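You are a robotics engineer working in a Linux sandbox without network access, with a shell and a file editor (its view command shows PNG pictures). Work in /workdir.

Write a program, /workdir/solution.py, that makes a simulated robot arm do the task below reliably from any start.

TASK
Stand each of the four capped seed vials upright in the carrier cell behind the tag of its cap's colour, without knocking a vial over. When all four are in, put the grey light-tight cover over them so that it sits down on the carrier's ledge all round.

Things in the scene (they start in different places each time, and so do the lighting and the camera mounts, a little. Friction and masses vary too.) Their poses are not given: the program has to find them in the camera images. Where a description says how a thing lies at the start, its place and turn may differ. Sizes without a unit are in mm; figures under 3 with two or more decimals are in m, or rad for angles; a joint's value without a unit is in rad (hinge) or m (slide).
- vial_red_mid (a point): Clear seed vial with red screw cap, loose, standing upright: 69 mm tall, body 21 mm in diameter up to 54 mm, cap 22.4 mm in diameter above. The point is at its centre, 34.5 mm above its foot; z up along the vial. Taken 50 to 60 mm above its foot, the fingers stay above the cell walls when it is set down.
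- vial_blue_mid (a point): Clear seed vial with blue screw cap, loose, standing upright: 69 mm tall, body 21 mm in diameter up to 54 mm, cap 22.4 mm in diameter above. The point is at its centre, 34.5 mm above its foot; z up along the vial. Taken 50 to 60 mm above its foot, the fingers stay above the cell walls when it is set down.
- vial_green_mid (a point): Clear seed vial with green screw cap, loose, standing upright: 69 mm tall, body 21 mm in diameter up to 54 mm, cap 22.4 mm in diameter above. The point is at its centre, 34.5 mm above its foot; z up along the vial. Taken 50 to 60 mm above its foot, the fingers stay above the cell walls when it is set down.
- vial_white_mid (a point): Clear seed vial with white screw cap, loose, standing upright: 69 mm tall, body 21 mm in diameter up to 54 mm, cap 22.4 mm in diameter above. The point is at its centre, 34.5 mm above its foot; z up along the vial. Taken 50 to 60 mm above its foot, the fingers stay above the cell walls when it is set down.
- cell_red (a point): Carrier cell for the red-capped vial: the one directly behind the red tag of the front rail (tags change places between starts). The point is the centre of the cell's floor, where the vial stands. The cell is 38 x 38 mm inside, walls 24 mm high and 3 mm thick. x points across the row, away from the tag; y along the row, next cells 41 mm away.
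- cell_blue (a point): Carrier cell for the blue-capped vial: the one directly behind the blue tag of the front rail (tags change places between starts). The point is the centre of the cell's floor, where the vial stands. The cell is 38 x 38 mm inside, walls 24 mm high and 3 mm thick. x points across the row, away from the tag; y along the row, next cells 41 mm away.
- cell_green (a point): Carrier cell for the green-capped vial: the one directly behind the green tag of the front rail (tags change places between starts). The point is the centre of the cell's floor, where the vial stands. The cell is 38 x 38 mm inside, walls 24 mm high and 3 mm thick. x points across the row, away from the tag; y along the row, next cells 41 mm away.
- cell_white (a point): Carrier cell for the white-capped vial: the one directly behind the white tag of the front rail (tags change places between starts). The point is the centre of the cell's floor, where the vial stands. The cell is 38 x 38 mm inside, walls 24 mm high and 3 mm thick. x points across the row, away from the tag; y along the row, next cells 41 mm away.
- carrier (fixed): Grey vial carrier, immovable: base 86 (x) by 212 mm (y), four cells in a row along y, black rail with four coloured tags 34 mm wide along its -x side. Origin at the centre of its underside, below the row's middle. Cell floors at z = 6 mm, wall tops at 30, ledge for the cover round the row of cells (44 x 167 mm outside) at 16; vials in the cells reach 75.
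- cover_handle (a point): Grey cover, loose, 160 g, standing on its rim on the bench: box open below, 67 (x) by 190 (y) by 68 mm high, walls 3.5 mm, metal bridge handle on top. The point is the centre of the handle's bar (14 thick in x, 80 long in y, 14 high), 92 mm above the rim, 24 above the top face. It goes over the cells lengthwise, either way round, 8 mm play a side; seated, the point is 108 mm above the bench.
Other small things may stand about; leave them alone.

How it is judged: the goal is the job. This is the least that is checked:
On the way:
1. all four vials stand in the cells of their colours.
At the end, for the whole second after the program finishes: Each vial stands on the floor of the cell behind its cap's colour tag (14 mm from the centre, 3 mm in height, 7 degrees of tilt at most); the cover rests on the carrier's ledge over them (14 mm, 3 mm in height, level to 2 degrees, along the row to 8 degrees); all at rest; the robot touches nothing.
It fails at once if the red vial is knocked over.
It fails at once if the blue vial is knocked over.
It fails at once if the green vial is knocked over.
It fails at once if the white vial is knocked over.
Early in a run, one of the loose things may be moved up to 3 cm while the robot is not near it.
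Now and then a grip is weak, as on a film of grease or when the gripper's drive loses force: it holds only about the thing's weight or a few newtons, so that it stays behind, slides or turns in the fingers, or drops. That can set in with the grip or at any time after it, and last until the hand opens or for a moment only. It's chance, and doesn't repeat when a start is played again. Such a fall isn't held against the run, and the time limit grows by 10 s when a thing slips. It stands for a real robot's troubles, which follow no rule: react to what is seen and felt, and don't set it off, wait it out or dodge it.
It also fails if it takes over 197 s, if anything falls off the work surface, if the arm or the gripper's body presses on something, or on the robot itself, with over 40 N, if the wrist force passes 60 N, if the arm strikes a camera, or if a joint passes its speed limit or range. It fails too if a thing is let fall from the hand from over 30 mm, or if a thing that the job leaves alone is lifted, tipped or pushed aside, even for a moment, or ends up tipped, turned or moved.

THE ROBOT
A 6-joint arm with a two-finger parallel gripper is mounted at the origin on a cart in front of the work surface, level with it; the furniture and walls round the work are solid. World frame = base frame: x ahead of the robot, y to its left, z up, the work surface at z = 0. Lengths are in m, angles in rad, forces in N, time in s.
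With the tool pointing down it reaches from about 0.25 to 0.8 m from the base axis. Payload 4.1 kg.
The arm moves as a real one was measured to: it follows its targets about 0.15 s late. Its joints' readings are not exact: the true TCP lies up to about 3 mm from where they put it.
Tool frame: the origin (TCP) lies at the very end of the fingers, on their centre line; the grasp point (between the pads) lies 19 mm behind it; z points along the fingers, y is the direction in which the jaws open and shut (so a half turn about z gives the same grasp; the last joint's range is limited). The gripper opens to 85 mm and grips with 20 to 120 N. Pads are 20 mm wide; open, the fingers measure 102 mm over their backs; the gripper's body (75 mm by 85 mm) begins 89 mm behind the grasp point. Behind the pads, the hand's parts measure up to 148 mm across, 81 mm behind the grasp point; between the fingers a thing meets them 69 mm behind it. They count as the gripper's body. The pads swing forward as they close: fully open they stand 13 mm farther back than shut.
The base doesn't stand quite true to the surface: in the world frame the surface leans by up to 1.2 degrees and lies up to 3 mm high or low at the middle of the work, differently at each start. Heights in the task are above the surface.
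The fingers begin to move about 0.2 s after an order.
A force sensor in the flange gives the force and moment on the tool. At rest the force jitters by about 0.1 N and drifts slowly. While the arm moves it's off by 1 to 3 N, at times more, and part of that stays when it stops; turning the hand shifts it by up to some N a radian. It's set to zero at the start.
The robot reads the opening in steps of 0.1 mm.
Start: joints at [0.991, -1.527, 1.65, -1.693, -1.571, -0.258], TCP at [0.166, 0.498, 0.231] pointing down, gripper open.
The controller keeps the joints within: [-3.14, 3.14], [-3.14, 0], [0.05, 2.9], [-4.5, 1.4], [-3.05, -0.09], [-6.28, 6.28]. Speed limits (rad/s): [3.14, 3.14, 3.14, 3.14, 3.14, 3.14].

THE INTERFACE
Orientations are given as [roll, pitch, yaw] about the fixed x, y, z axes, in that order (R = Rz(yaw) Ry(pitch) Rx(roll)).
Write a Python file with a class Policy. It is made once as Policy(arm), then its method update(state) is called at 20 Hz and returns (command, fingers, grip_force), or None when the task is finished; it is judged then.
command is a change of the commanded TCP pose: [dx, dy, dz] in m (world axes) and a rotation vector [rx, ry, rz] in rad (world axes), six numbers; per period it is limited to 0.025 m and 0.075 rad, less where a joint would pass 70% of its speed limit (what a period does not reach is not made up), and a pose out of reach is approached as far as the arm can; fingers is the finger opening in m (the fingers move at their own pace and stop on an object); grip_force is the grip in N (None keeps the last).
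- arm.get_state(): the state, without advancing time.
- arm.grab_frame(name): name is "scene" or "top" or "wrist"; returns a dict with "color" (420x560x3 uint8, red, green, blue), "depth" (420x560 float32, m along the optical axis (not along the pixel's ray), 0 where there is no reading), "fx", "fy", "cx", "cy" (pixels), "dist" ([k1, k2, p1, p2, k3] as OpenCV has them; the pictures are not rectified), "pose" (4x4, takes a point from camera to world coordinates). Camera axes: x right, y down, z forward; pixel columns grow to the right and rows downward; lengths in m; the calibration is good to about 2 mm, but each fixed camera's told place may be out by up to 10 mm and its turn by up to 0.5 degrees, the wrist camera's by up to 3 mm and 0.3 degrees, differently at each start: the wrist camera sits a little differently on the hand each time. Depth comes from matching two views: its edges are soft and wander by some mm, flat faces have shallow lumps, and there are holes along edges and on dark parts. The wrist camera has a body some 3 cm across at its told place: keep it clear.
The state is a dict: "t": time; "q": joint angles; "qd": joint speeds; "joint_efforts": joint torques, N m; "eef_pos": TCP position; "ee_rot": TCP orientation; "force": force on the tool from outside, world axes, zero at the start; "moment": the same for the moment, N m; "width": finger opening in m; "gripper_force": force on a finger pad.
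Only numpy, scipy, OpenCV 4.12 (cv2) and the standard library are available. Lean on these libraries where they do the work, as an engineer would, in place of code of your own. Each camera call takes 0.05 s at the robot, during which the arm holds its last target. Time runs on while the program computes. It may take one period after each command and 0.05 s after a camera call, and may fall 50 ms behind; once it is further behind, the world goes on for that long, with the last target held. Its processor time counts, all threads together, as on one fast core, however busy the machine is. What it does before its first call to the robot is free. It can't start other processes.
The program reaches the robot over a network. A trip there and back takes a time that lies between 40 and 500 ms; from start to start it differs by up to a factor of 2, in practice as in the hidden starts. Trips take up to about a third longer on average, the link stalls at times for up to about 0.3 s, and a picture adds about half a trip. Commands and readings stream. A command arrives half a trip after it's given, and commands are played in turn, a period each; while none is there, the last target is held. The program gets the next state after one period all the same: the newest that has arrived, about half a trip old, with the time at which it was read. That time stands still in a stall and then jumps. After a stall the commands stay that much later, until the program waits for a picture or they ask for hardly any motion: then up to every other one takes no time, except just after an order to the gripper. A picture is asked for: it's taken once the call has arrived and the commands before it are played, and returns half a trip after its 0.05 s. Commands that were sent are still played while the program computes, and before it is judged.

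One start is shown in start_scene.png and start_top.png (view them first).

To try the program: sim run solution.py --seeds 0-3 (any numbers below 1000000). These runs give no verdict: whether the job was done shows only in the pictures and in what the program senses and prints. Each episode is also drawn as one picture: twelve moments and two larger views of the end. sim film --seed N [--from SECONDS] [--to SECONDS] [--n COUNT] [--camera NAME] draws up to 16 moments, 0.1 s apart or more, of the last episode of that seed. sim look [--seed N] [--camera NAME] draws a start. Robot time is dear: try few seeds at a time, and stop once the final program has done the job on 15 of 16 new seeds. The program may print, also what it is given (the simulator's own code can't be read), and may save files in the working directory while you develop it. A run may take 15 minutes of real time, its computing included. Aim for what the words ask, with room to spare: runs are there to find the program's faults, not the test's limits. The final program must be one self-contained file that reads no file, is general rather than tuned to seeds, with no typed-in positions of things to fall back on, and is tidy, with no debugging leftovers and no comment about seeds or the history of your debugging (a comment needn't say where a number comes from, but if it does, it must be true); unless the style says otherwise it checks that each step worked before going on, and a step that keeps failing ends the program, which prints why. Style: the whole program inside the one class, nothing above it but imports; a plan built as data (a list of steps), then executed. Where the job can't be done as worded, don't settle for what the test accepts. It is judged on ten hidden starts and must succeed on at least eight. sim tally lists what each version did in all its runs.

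View /workdir/start_scene.png

View /workdir/start_top.png

```bash
cd /workdir; ls -la; sim --help; sim run --help; sim look --help; sim film --help; nproc; python3 -V; python3 -c "import matplotlib"
```

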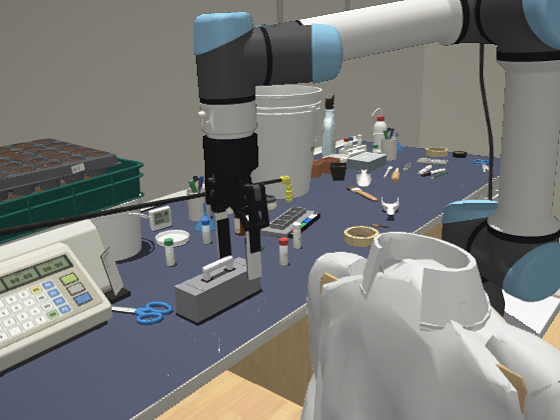

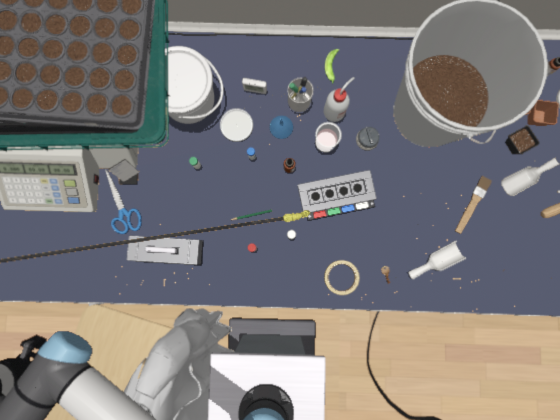

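```text
total 544
drwxr-xr-x  3 agent agent   4096 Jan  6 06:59 .
drwxr-xr-x 23 root  root    4096 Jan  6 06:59 ..
drwxr-xr-x  2 agent agent   4096 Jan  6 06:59 pics
-rw-r--r--  1 agent agent 286411 Jan  1  1970 start_scene.png
-rw-r--r--  1 agent agent 257641 Jan  1  1970 start_top.png
usage: sim [-h] {run,look,film,tally} ...

positional arguments:
  {run,look,film,tally}

options:
  -h, --help            show this help message and exit
usage: sim run [-h] [--seeds SEEDS] [--film] program

positional arguments:
  program

options:
  -h, --help     show this help message and exit
  --seeds SEEDS
  --film
usage: sim look [-h] [--seed SEED] [--camera CAMERA]

options:
  -h, --help       show this help message and exit
  --seed SEED
  --camera CAMERA
usage: sim film [-h] [--seed SEED] [--from START] [--to STOP] [--n N]
                [--camera CAMERA]

options:
  -h, --help       show this help message and exit
  --seed SEED
  --from START
  --to STOP
  --n N
  --camera CAMERA
4
Python 3.13.15
Traceback (most recent call last):
  File "<string>", line 1, in <module>
    import matplotlib
ModuleNotFoundError: No module named 'matplotlib'
```

```bash
cd /workdir; ls pics; for s in 1 2 3; do sim look --seed $s; done; sim look --seed 1 --camera wrist; ls pics; sim tally
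```

```text
picture: /workdir/pics/look_1.png
picture: /workdir/pics/look_2.png
picture: /workdir/pics/look_3.png
picture: /workdir/pics/look_4.png
look_1.png
look_2.png
look_3.png
look_4.png
no runs yet
```

View /workdir/pics/look_1.png

View /workdir/pics/look_2.png

View /workdir/pics/look_3.png

View /workdir/pics/look_4.png

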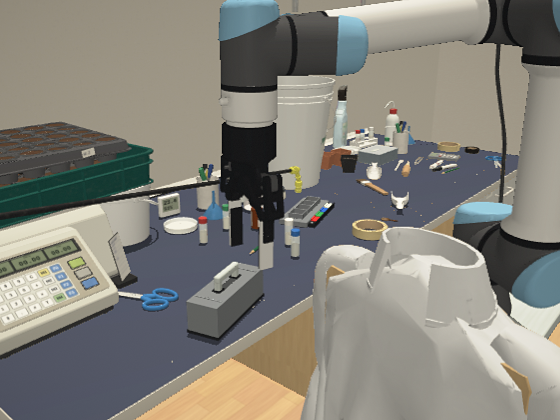

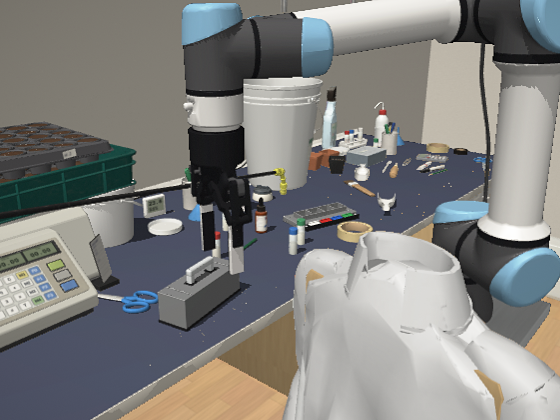

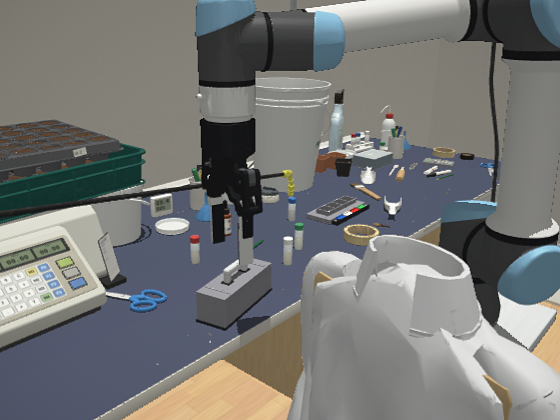

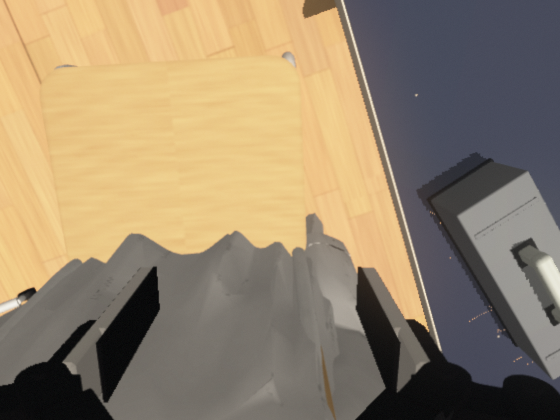

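```bash
cd /workdir; mkdir -p d; cat > dump.py <<'E'
import numpy as np, pickle, time, os
class Policy:
    def __init__(s, arm):
        s.arm=arm; s.n=0
    def update(s, st):
        s.n+=1
        if s.n==1:
            print(st)
            out={'st':st}
            for c in ('scene','top','wrist'):
                out[c]=s.arm.grab_frame(c); print(c, s.arm.get_state()['t'], {k:v for k,v in out[c].items() if k not in('color','depth')})
            i=len(os.listdir('/workdir/d'))
            pickle.dump(out,open(f'/workdir/d/start{i}.pkl','wb'))
        if s.n>3: return None
        print(st['t'])
        return np.zeros(6),0.085,None
E
sim run dump.py --seeds 0-5; ls d pics
```

```text
seed 0: ran (3.45 s)
  peaks (forces smoothed over 0.04 s; joint_speed as a share of its limit): {'wrist_N': 0.03, 'joint_speed': 0.0}
  printed:
    {'t': 0.0, 'q': array([ 0.990888, -1.527108,  1.649616, -1.6932  , -1.5708  , -0.25812 ]), 'qd': array([ 6.46999430e-04, -2.03051695e-04, -1.40225845e-03,  2.68861910e-06,
           -1.89281276e-03, -1.74866584e-04]), 'joint_efforts': array([ 1.08512161e-02, -2.52183637e+01, -2.29076960e+01, -2.54389784e+00,
           -1.34130326e-02,  1.71817891e-02]), 'eef_pos': array([0.1660416 , 0.49803115, 0.23115494]), 'ee_rot': array([-3.14156957e+00,  1.01808248e-04,  1.24900800e+00]), 'force': array([0., 0., 0.]), 'moment': array([-4.26964389e-05, -6.00752536e-04,  3.63401457e-04]), 'gripper_force': 0.0, 'width': 0.085412}
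    scene 0.4083 {'fx': 547.9377791757388, 'fy': 547.9377791757388, 'cx': 276.1173640065679, 'cy': 210.36925538293485, 'dist': array([-0.00660671,  0.        ,  0.        ,  0.        ,  0.        ]), 'pose': array([[-0.78038132, -0.19613606,  0.59374712, -0.35800958],
           [-0.62450198,  0.2925387 , -0.72416737,  1.00215658],
           [-0.03165868, -0.93592294, -0.35077909,  0.5852205 ],
           [ 0.        ,  0.        ,  0.        ,  1.        ]])}
    top 1.0667 {'fx': 494.38879305729586, 'fy': 494.38879305729586, 'cx': 279.57534197728677, 'cy': 209.4529741493859, 'dist': array([0.03389626, 0.        , 0.        , 0.        , 0.        ]), 'pose': array([[-1.82041539e-04, -9.94903258e-01,  1.00833894e-01,
             4.10672311e-01],
           [-9.99953829e-01,  1.14987721e-03,  9.54027869e-03,
            -2.72149892e-02],
           [-9.60760095e-03, -1.00827502e-01, -9.94857532e-01,
             1.39467950e+00],
           [ 0.00000000e+00,  0.00000000e+00,  0.00000000e+00,
             1.00000000e+00]])}
    wrist 1.6083 {'fx': 439.3124832230358, 'fy': 439.3124832230358, 'cx': 277.14442716908, 'cy': 217.08141657950458, 'dist': array([-0.03003848,  0.        ,  0.        ,  0.        ,  0.        ]), 'pose': array([[ 9.48819095e-01, -3.05723969e-01, -7.92160373e-02,
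             1.96328383e-01],
           [-3.15819764e-01, -9.18129001e-01, -2.39367946e-01,
             5.67865428e-01],
           [ 4.49977365e-04,  2.52134868e-01, -9.67691999e-01,
             4.19612471e-01],
           [ 0.00000000e+00,  0.00000000e+00,  0.00000000e+00,
             1.00000000e+00]])}
    0.0
    1.6833
    1.7417
seed 1: ran (2.68 s)
  peaks (forces smoothed over 0.04 s; joint_speed as a share of its limit): {'wrist_N': 0.03, 'joint_speed': 0.0}
  printed:
    {'t': 0.0, 'q': array([ 0.9909  , -1.527096,  1.649604, -1.693212, -1.5708  , -0.258096]), 'qd': array([-0.00027285,  0.00029887, -0.00129213,  0.0003454 ,  0.00098541,
            0.00035861]), 'joint_efforts': array([-4.61444693e-01, -2.44912401e+01, -2.29661184e+01, -2.56979449e+00,
            2.27028589e-02,  3.99717375e-02]), 'eef_pos': array([0.16604044, 0.4980405 , 0.23115592]), 'ee_rot': array([-3.14157264e+00,  9.02062690e-05,  1.24899600e+00]), 'force': array([0., 0., 0.]), 'moment': array([0.00696306, 0.00464177, 0.00262376]), 'gripper_force': 0.0, 'width': 0.085412}
    scene 0.2583 {'fx': 547.9377791757388, 'fy': 547.9377791757388, 'cx': 276.1173640065679, 'cy': 210.36925538293485, 'dist': array([-0.00660671,  0.        ,  0.        ,  0.        ,  0.        ]), 'pose': array([[-0.75974548, -0.23406134,  0.60663177, -0.33077173],
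           [-0.65018121,  0.2632036 , -0.71273295,  1.02878774],
           [ 0.00715557, -0.93591621, -0.35215003,  0.58260687],
           [ 0.        ,  0.        ,  0.        ,  1.        ]])}
    top 0.6167 {'fx': 494.38879305729586, 'fy': 494.38879305729586, 'cx': 279.57534197728677, 'cy': 209.4529741493859, 'dist': array([0.03389626, 0.        , 0.        , 0.        , 0.        ]), 'pose': array([[-0.01906402, -0.99798665,  0.06049134,  0.42795447],
           [-0.99981053,  0.01879103, -0.00507865, -0.01935411],
           [ 0.00393173, -0.0605767 , -0.9981558 ,  1.38594671],
           [ 0.        ,  0.        ,  0.        ,  1.        ]])}
    wrist 0.9917 {'fx': 439.3124832230358, 'fy': 439.3124832230358, 'cx': 277.14442716908, 'cy': 217.08141657950458, 'dist': array([-0.03003848,  0.        ,  0.        ,  0.        ,  0.        ]), 'pose': array([[ 9.48819165e-01, -3.05723763e-01, -7.92159826e-02,
             1.96328141e-01],
           [-3.15819551e-01, -9.18129037e-01, -2.39368091e-01,
             5.67865549e-01],
           [ 4.50019716e-04,  2.52134988e-01, -9.67691968e-01,
             4.19612551e-01],
           [ 0.00000000e+00,  0.00000000e+00,  0.00000000e+00,
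             1.00000000e+00]])}
    0.0
    1.0583
    1.1083
seed 2: ran (2.76 s)
  peaks (forces smoothed over 0.04 s; joint_speed as a share of its limit): {'wrist_N': 0.02, 'joint_speed': 0.0}
  printed:
    {'t': 0.0, 'q': array([ 0.990924, -1.527096,  1.649604, -1.6932  , -1.570812, -0.258084]), 'qd': array([-0.00029394, -0.00041576,  0.00057317,  0.00033341,  0.00033053,
           -0.00072806]), 'joint_efforts': array([ 1.22711410e-01, -2.54930583e+01, -2.28890728e+01, -2.53716739e+00,
           -6.77073878e-03, -3.08862279e-02]), 'eef_pos': array([0.16602956, 0.49803936, 0.23115472]), 'ee_rot': array([-3.14158118e+00,  1.04871820e-04,  1.24900800e+00]), 'force': array([0., 0., 0.]), 'moment': array([-0.00010689,  0.00101158,  0.00076283]), 'gripper_force': 0.0, 'width': 0.085412}
    scene 0.2667 {'fx': 547.9377791757388, 'fy': 547.9377791757388, 'cx': 276.1173640065679, 'cy': 210.36925538293485, 'dist': array([-0.00660671,  0.        ,  0.        ,  0.        ,  0.        ]), 'pose': array([[-0.7650804 , -0.22097046,  0.6048339 , -0.36620226],
           [-0.64383706,  0.27886429, -0.7125367 ,  1.00347313],
           [-0.01121702, -0.93456234, -0.35562257,  0.58598233],
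           [ 0.        ,  0.        ,  0.        ,  1.        ]])}
    top 0.6667 {'fx': 494.38879305729586, 'fy': 494.38879305729586, 'cx': 279.57534197728677, 'cy': 209.4529741493859, 'dist': array([0.03389626, 0.        , 0.        , 0.        , 0.        ]), 'pose': array([[-0.02991157, -0.99417962,  0.10349969,  0.38981118],
           [-0.9993369 ,  0.03189516,  0.01756314, -0.04997033],
           [-0.02076206, -0.10290572, -0.99447441,  1.41630225],
           [ 0.        ,  0.        ,  0.        ,  1.        ]])}
    wrist 1.0583 {'fx': 439.3124832230358, 'fy': 439.3124832230358, 'cx': 277.14442716908, 'cy': 217.08141657950458, 'dist': array([-0.03003848,  0.        ,  0.        ,  0.        ,  0.        ]), 'pose': array([[ 9.48819102e-01, -3.05723976e-01, -7.92159155e-02,
             1.96328483e-01],
           [-3.15819740e-01, -9.18128979e-01, -2.39368063e-01,
             5.67865116e-01],
           [ 4.50128305e-04,  2.52134940e-01, -9.67691981e-01,
             4.19612978e-01],
           [ 0.00000000e+00,  0.00000000e+00,  0.00000000e+00,
             1.00000000e+00]])}
    0.0
    1.1083
    1.1667
seed 3: ran (2.98 s)
  peaks (forces smoothed over 0.04 s; joint_speed as a share of its limit): {'wrist_N': 0.02, 'joint_speed': 0.0}
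  printed:
    {'t': 0.0, 'q': array([ 0.990912, -1.527096,  1.649592, -1.6932  , -1.570776, -0.258096]), 'qd': array([-4.16382276e-04,  4.11038683e-04,  4.52559164e-05,  5.14777041e-04,
           -6.18282963e-05, -4.34421197e-04]), 'joint_efforts': array([ 5.79099450e-01, -2.56450564e+01, -2.28868206e+01, -2.48508772e+00,
            4.43192159e-02, -6.11054530e-03]), 'eef_pos': array([0.16602859, 0.49804703, 0.23116058]), 'ee_rot': array([-3.14154943e+00,  8.40805070e-05,  1.24900800e+00]), 'force': array([0., 0., 0.]), 'moment': array([-0.00548163,  0.00085857,  0.00417879]), 'gripper_force': 0.0, 'width': 0.085412}
    scene 0.325 {'fx': 547.9377791757388, 'fy': 547.9377791757388, 'cx': 276.1173640065679, 'cy': 210.36925538293485, 'dist': array([-0.00660671,  0.        ,  0.        ,  0.        ,  0.        ]), 'pose': array([[-0.75689163, -0.21686871,  0.61650874, -0.36466573],
           [-0.65352994,  0.2458213 , -0.71587045,  1.02081142],
           [ 0.00369892, -0.94474327, -0.32779028,  0.56589747],
           [ 0.        ,  0.        ,  0.        ,  1.        ]])}
    top 0.7833 {'fx': 494.38879305729586, 'fy': 494.38879305729586, 'cx': 279.57534197728677, 'cy': 209.4529741493859, 'dist': array([0.03389626, 0.        , 0.        , 0.        , 0.        ]), 'pose': array([[-0.01224002, -0.99447101,  0.10429573,  0.38160528],
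           [-0.99989802,  0.01294041,  0.00604139, -0.03859924],
           [-0.00735761, -0.10421115, -0.99452798,  1.40651271],
           [ 0.        ,  0.        ,  0.        ,  1.        ]])}
    wrist 1.2083 {'fx': 439.3124832230358, 'fy': 439.3124832230358, 'cx': 277.14442716908, 'cy': 217.08141657950458, 'dist': array([-0.03003848,  0.        ,  0.        ,  0.        ,  0.        ]), 'pose': array([[ 9.48819138e-01, -3.05723827e-01, -7.92160650e-02,
             1.96328438e-01],
           [-3.15819634e-01, -9.18129012e-01, -2.39368076e-01,
             5.67865391e-01],
           [ 4.49956740e-04,  2.52135000e-01, -9.67691965e-01,
             4.19612375e-01],
           [ 0.00000000e+00,  0.00000000e+00,  0.00000000e+00,
             1.00000000e+00]])}
    0.0
    1.2667
    1.3167
seed 4: ran (2.82 s)
  peaks (forces smoothed over 0.04 s; joint_speed as a share of its limit): {'wrist_N': 0.04, 'joint_speed': 0.0}
  printed:
    {'t': 0.0, 'q': array([ 0.9909  , -1.527096,  1.649604, -1.693188, -1.570788, -0.258096]), 'qd': array([ 0.00035693,  0.00042466, -0.00046511, -0.00039094, -0.00020964,
            0.00012498]), 'joint_efforts': array([-3.33977386e-01, -2.45907548e+01, -2.29969904e+01, -2.55892788e+00,
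           -5.02001566e-02, -2.34401501e-02]), 'eef_pos': array([0.16603329, 0.49803634, 0.23115352]), 'ee_rot': array([-3.14155491e+00,  1.10348453e-04,  1.24899600e+00]), 'force': array([0., 0., 0.]), 'moment': array([ 0.0009724 , -0.00181871,  0.00851067]), 'gripper_force': 0.0, 'width': 0.085412}
    scene 0.275 {'fx': 547.9377791757388, 'fy': 547.9377791757388, 'cx': 276.1173640065679, 'cy': 210.36925538293485, 'dist': array([-0.00660671,  0.        ,  0.        ,  0.        ,  0.        ]), 'pose': array([[-0.76496084, -0.24481587,  0.59573492, -0.34018147],
           [-0.64374812,  0.26107097, -0.71932628,  1.03582236],
           [ 0.02057339, -0.93375968, -0.35730883,  0.60427731],
           [ 0.        ,  0.        ,  0.        ,  1.        ]])}
    top 0.7 {'fx': 494.38879305729586, 'fy': 494.38879305729586, 'cx': 279.57534197728677, 'cy': 209.4529741493859, 'dist': array([0.03389626, 0.        , 0.        , 0.        , 0.        ]), 'pose': array([[-0.03537319, -0.99517197,  0.09155043,  0.42424931],
           [-0.99933584,  0.03442076, -0.01196192, -0.01837306],
           [ 0.00875293, -0.09191276, -0.99572859,  1.38333964],
           [ 0.        ,  0.        ,  0.        ,  1.        ]])}
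    wrist 1.1167 {'fx': 439.3124832230358, 'fy': 439.3124832230358, 'cx': 277.14442716908, 'cy': 217.08141657950458, 'dist': array([-0.03003848,  0.        ,  0.        ,  0.        ,  0.        ]), 'pose': array([[ 9.48819223e-01, -3.05723586e-01, -7.92159790e-02,
             1.96327901e-01],
           [-3.15819378e-01, -9.18129097e-01, -2.39368090e-01,
             5.67865708e-01],
           [ 4.49975427e-04,  2.52134986e-01, -9.67691969e-01,
             4.19612528e-01],
           [ 0.00000000e+00,  0.00000000e+00,  0.00000000e+00,
             1.00000000e+00]])}
    0.0
    1.1417
    1.2167
seed 5: ran (2.58 s)
  peaks (forces smoothed over 0.04 s; joint_speed as a share of its limit): {'wrist_N': 0.02, 'joint_speed': 0.0}
  printed:
    {'t': 0.0, 'q': array([ 0.990912, -1.527108,  1.649604, -1.693212, -1.570788, -0.25812 ]), 'qd': array([ 1.83386918e-04,  9.82543235e-04, -7.24245801e-04, -6.48796009e-04,
           -2.56085433e-04,  7.75214328e-05]), 'joint_efforts': array([ 7.43307034e-03, -2.56284538e+01, -2.29378535e+01, -2.49904830e+00,
           -6.50249293e-02,  1.99513937e-02]), 'eef_pos': array([0.16603092, 0.49804384, 0.23116201]), 'ee_rot': array([-3.14156410e+00,  7.55401702e-05,  1.24903200e+00]), 'force': array([0., 0., 0.]), 'moment': array([-0.00819059, -0.00288072, -0.00069877]), 'gripper_force': 0.0, 'width': 0.085412}
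    scene 0.225 {'fx': 547.9377791757388, 'fy': 547.9377791757388, 'cx': 276.1173640065679, 'cy': 210.36925538293485, 'dist': array([-0.00660671,  0.        ,  0.        ,  0.        ,  0.        ]), 'pose': array([[-0.75922218, -0.20102974,  0.61900624, -0.34918595],
           [-0.65051644,  0.26398758, -0.71213687,  1.02884467],
           [-0.02024927, -0.94334384, -0.33119837,  0.58805249],
           [ 0.        ,  0.        ,  0.        ,  1.        ]])}
    top 0.5917 {'fx': 494.38879305729586, 'fy': 494.38879305729586, 'cx': 279.57534197728677, 'cy': 209.4529741493859, 'dist': array([0.03389626, 0.        , 0.        , 0.        , 0.        ]), 'pose': array([[-0.02250934, -0.99372183,  0.10959131,  0.38422924],
           [-0.99962975,  0.02404725,  0.01273155, -0.04801359],
           [-0.01528699, -0.10926415, -0.99389519,  1.40931305],
           [ 0.        ,  0.        ,  0.        ,  1.        ]])}
    wrist 0.9083 {'fx': 439.3124832230358, 'fy': 439.3124832230358, 'cx': 277.14442716908, 'cy': 217.08141657950458, 'dist': array([-0.03003848,  0.        ,  0.        ,  0.        ,  0.        ]), 'pose': array([[ 9.48819170e-01, -3.05723730e-01, -7.92160532e-02,
             1.96328515e-01],
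           [-3.15819536e-01, -9.18128988e-01, -2.39368297e-01,
             5.67865066e-01],
           [ 4.50013793e-04,  2.52135206e-01, -9.67691911e-01,
             4.19612766e-01],
           [ 0.00000000e+00,  0.00000000e+00,  0.00000000e+00,
             1.00000000e+00]])}
    0.0
    0.95
    1.025
seed 0 drawn, picture: /workdir/pics/film_6_0.png
seed 1 drawn, picture: /workdir/pics/film_6_1.png
seed 2 drawn, picture: /workdir/pics/film_6_2.png
seed 3 drawn, picture: /workdir/pics/film_6_3.png
seed 4 drawn, picture: /workdir/pics/film_6_4.png
seed 5 drawn, picture: /workdir/pics/film_6_5.png
6 run
d:
start0.pkl
start1.pkl
start2.pkl
start3.pkl
start4.pkl
start5.pkl

pics:
film_6_0.png
film_6_1.png
film_6_2.png
film_6_3.png
film_6_4.png
film_6_5.png
look_1.png
look_2.png
look_3.png
look_4.png
```

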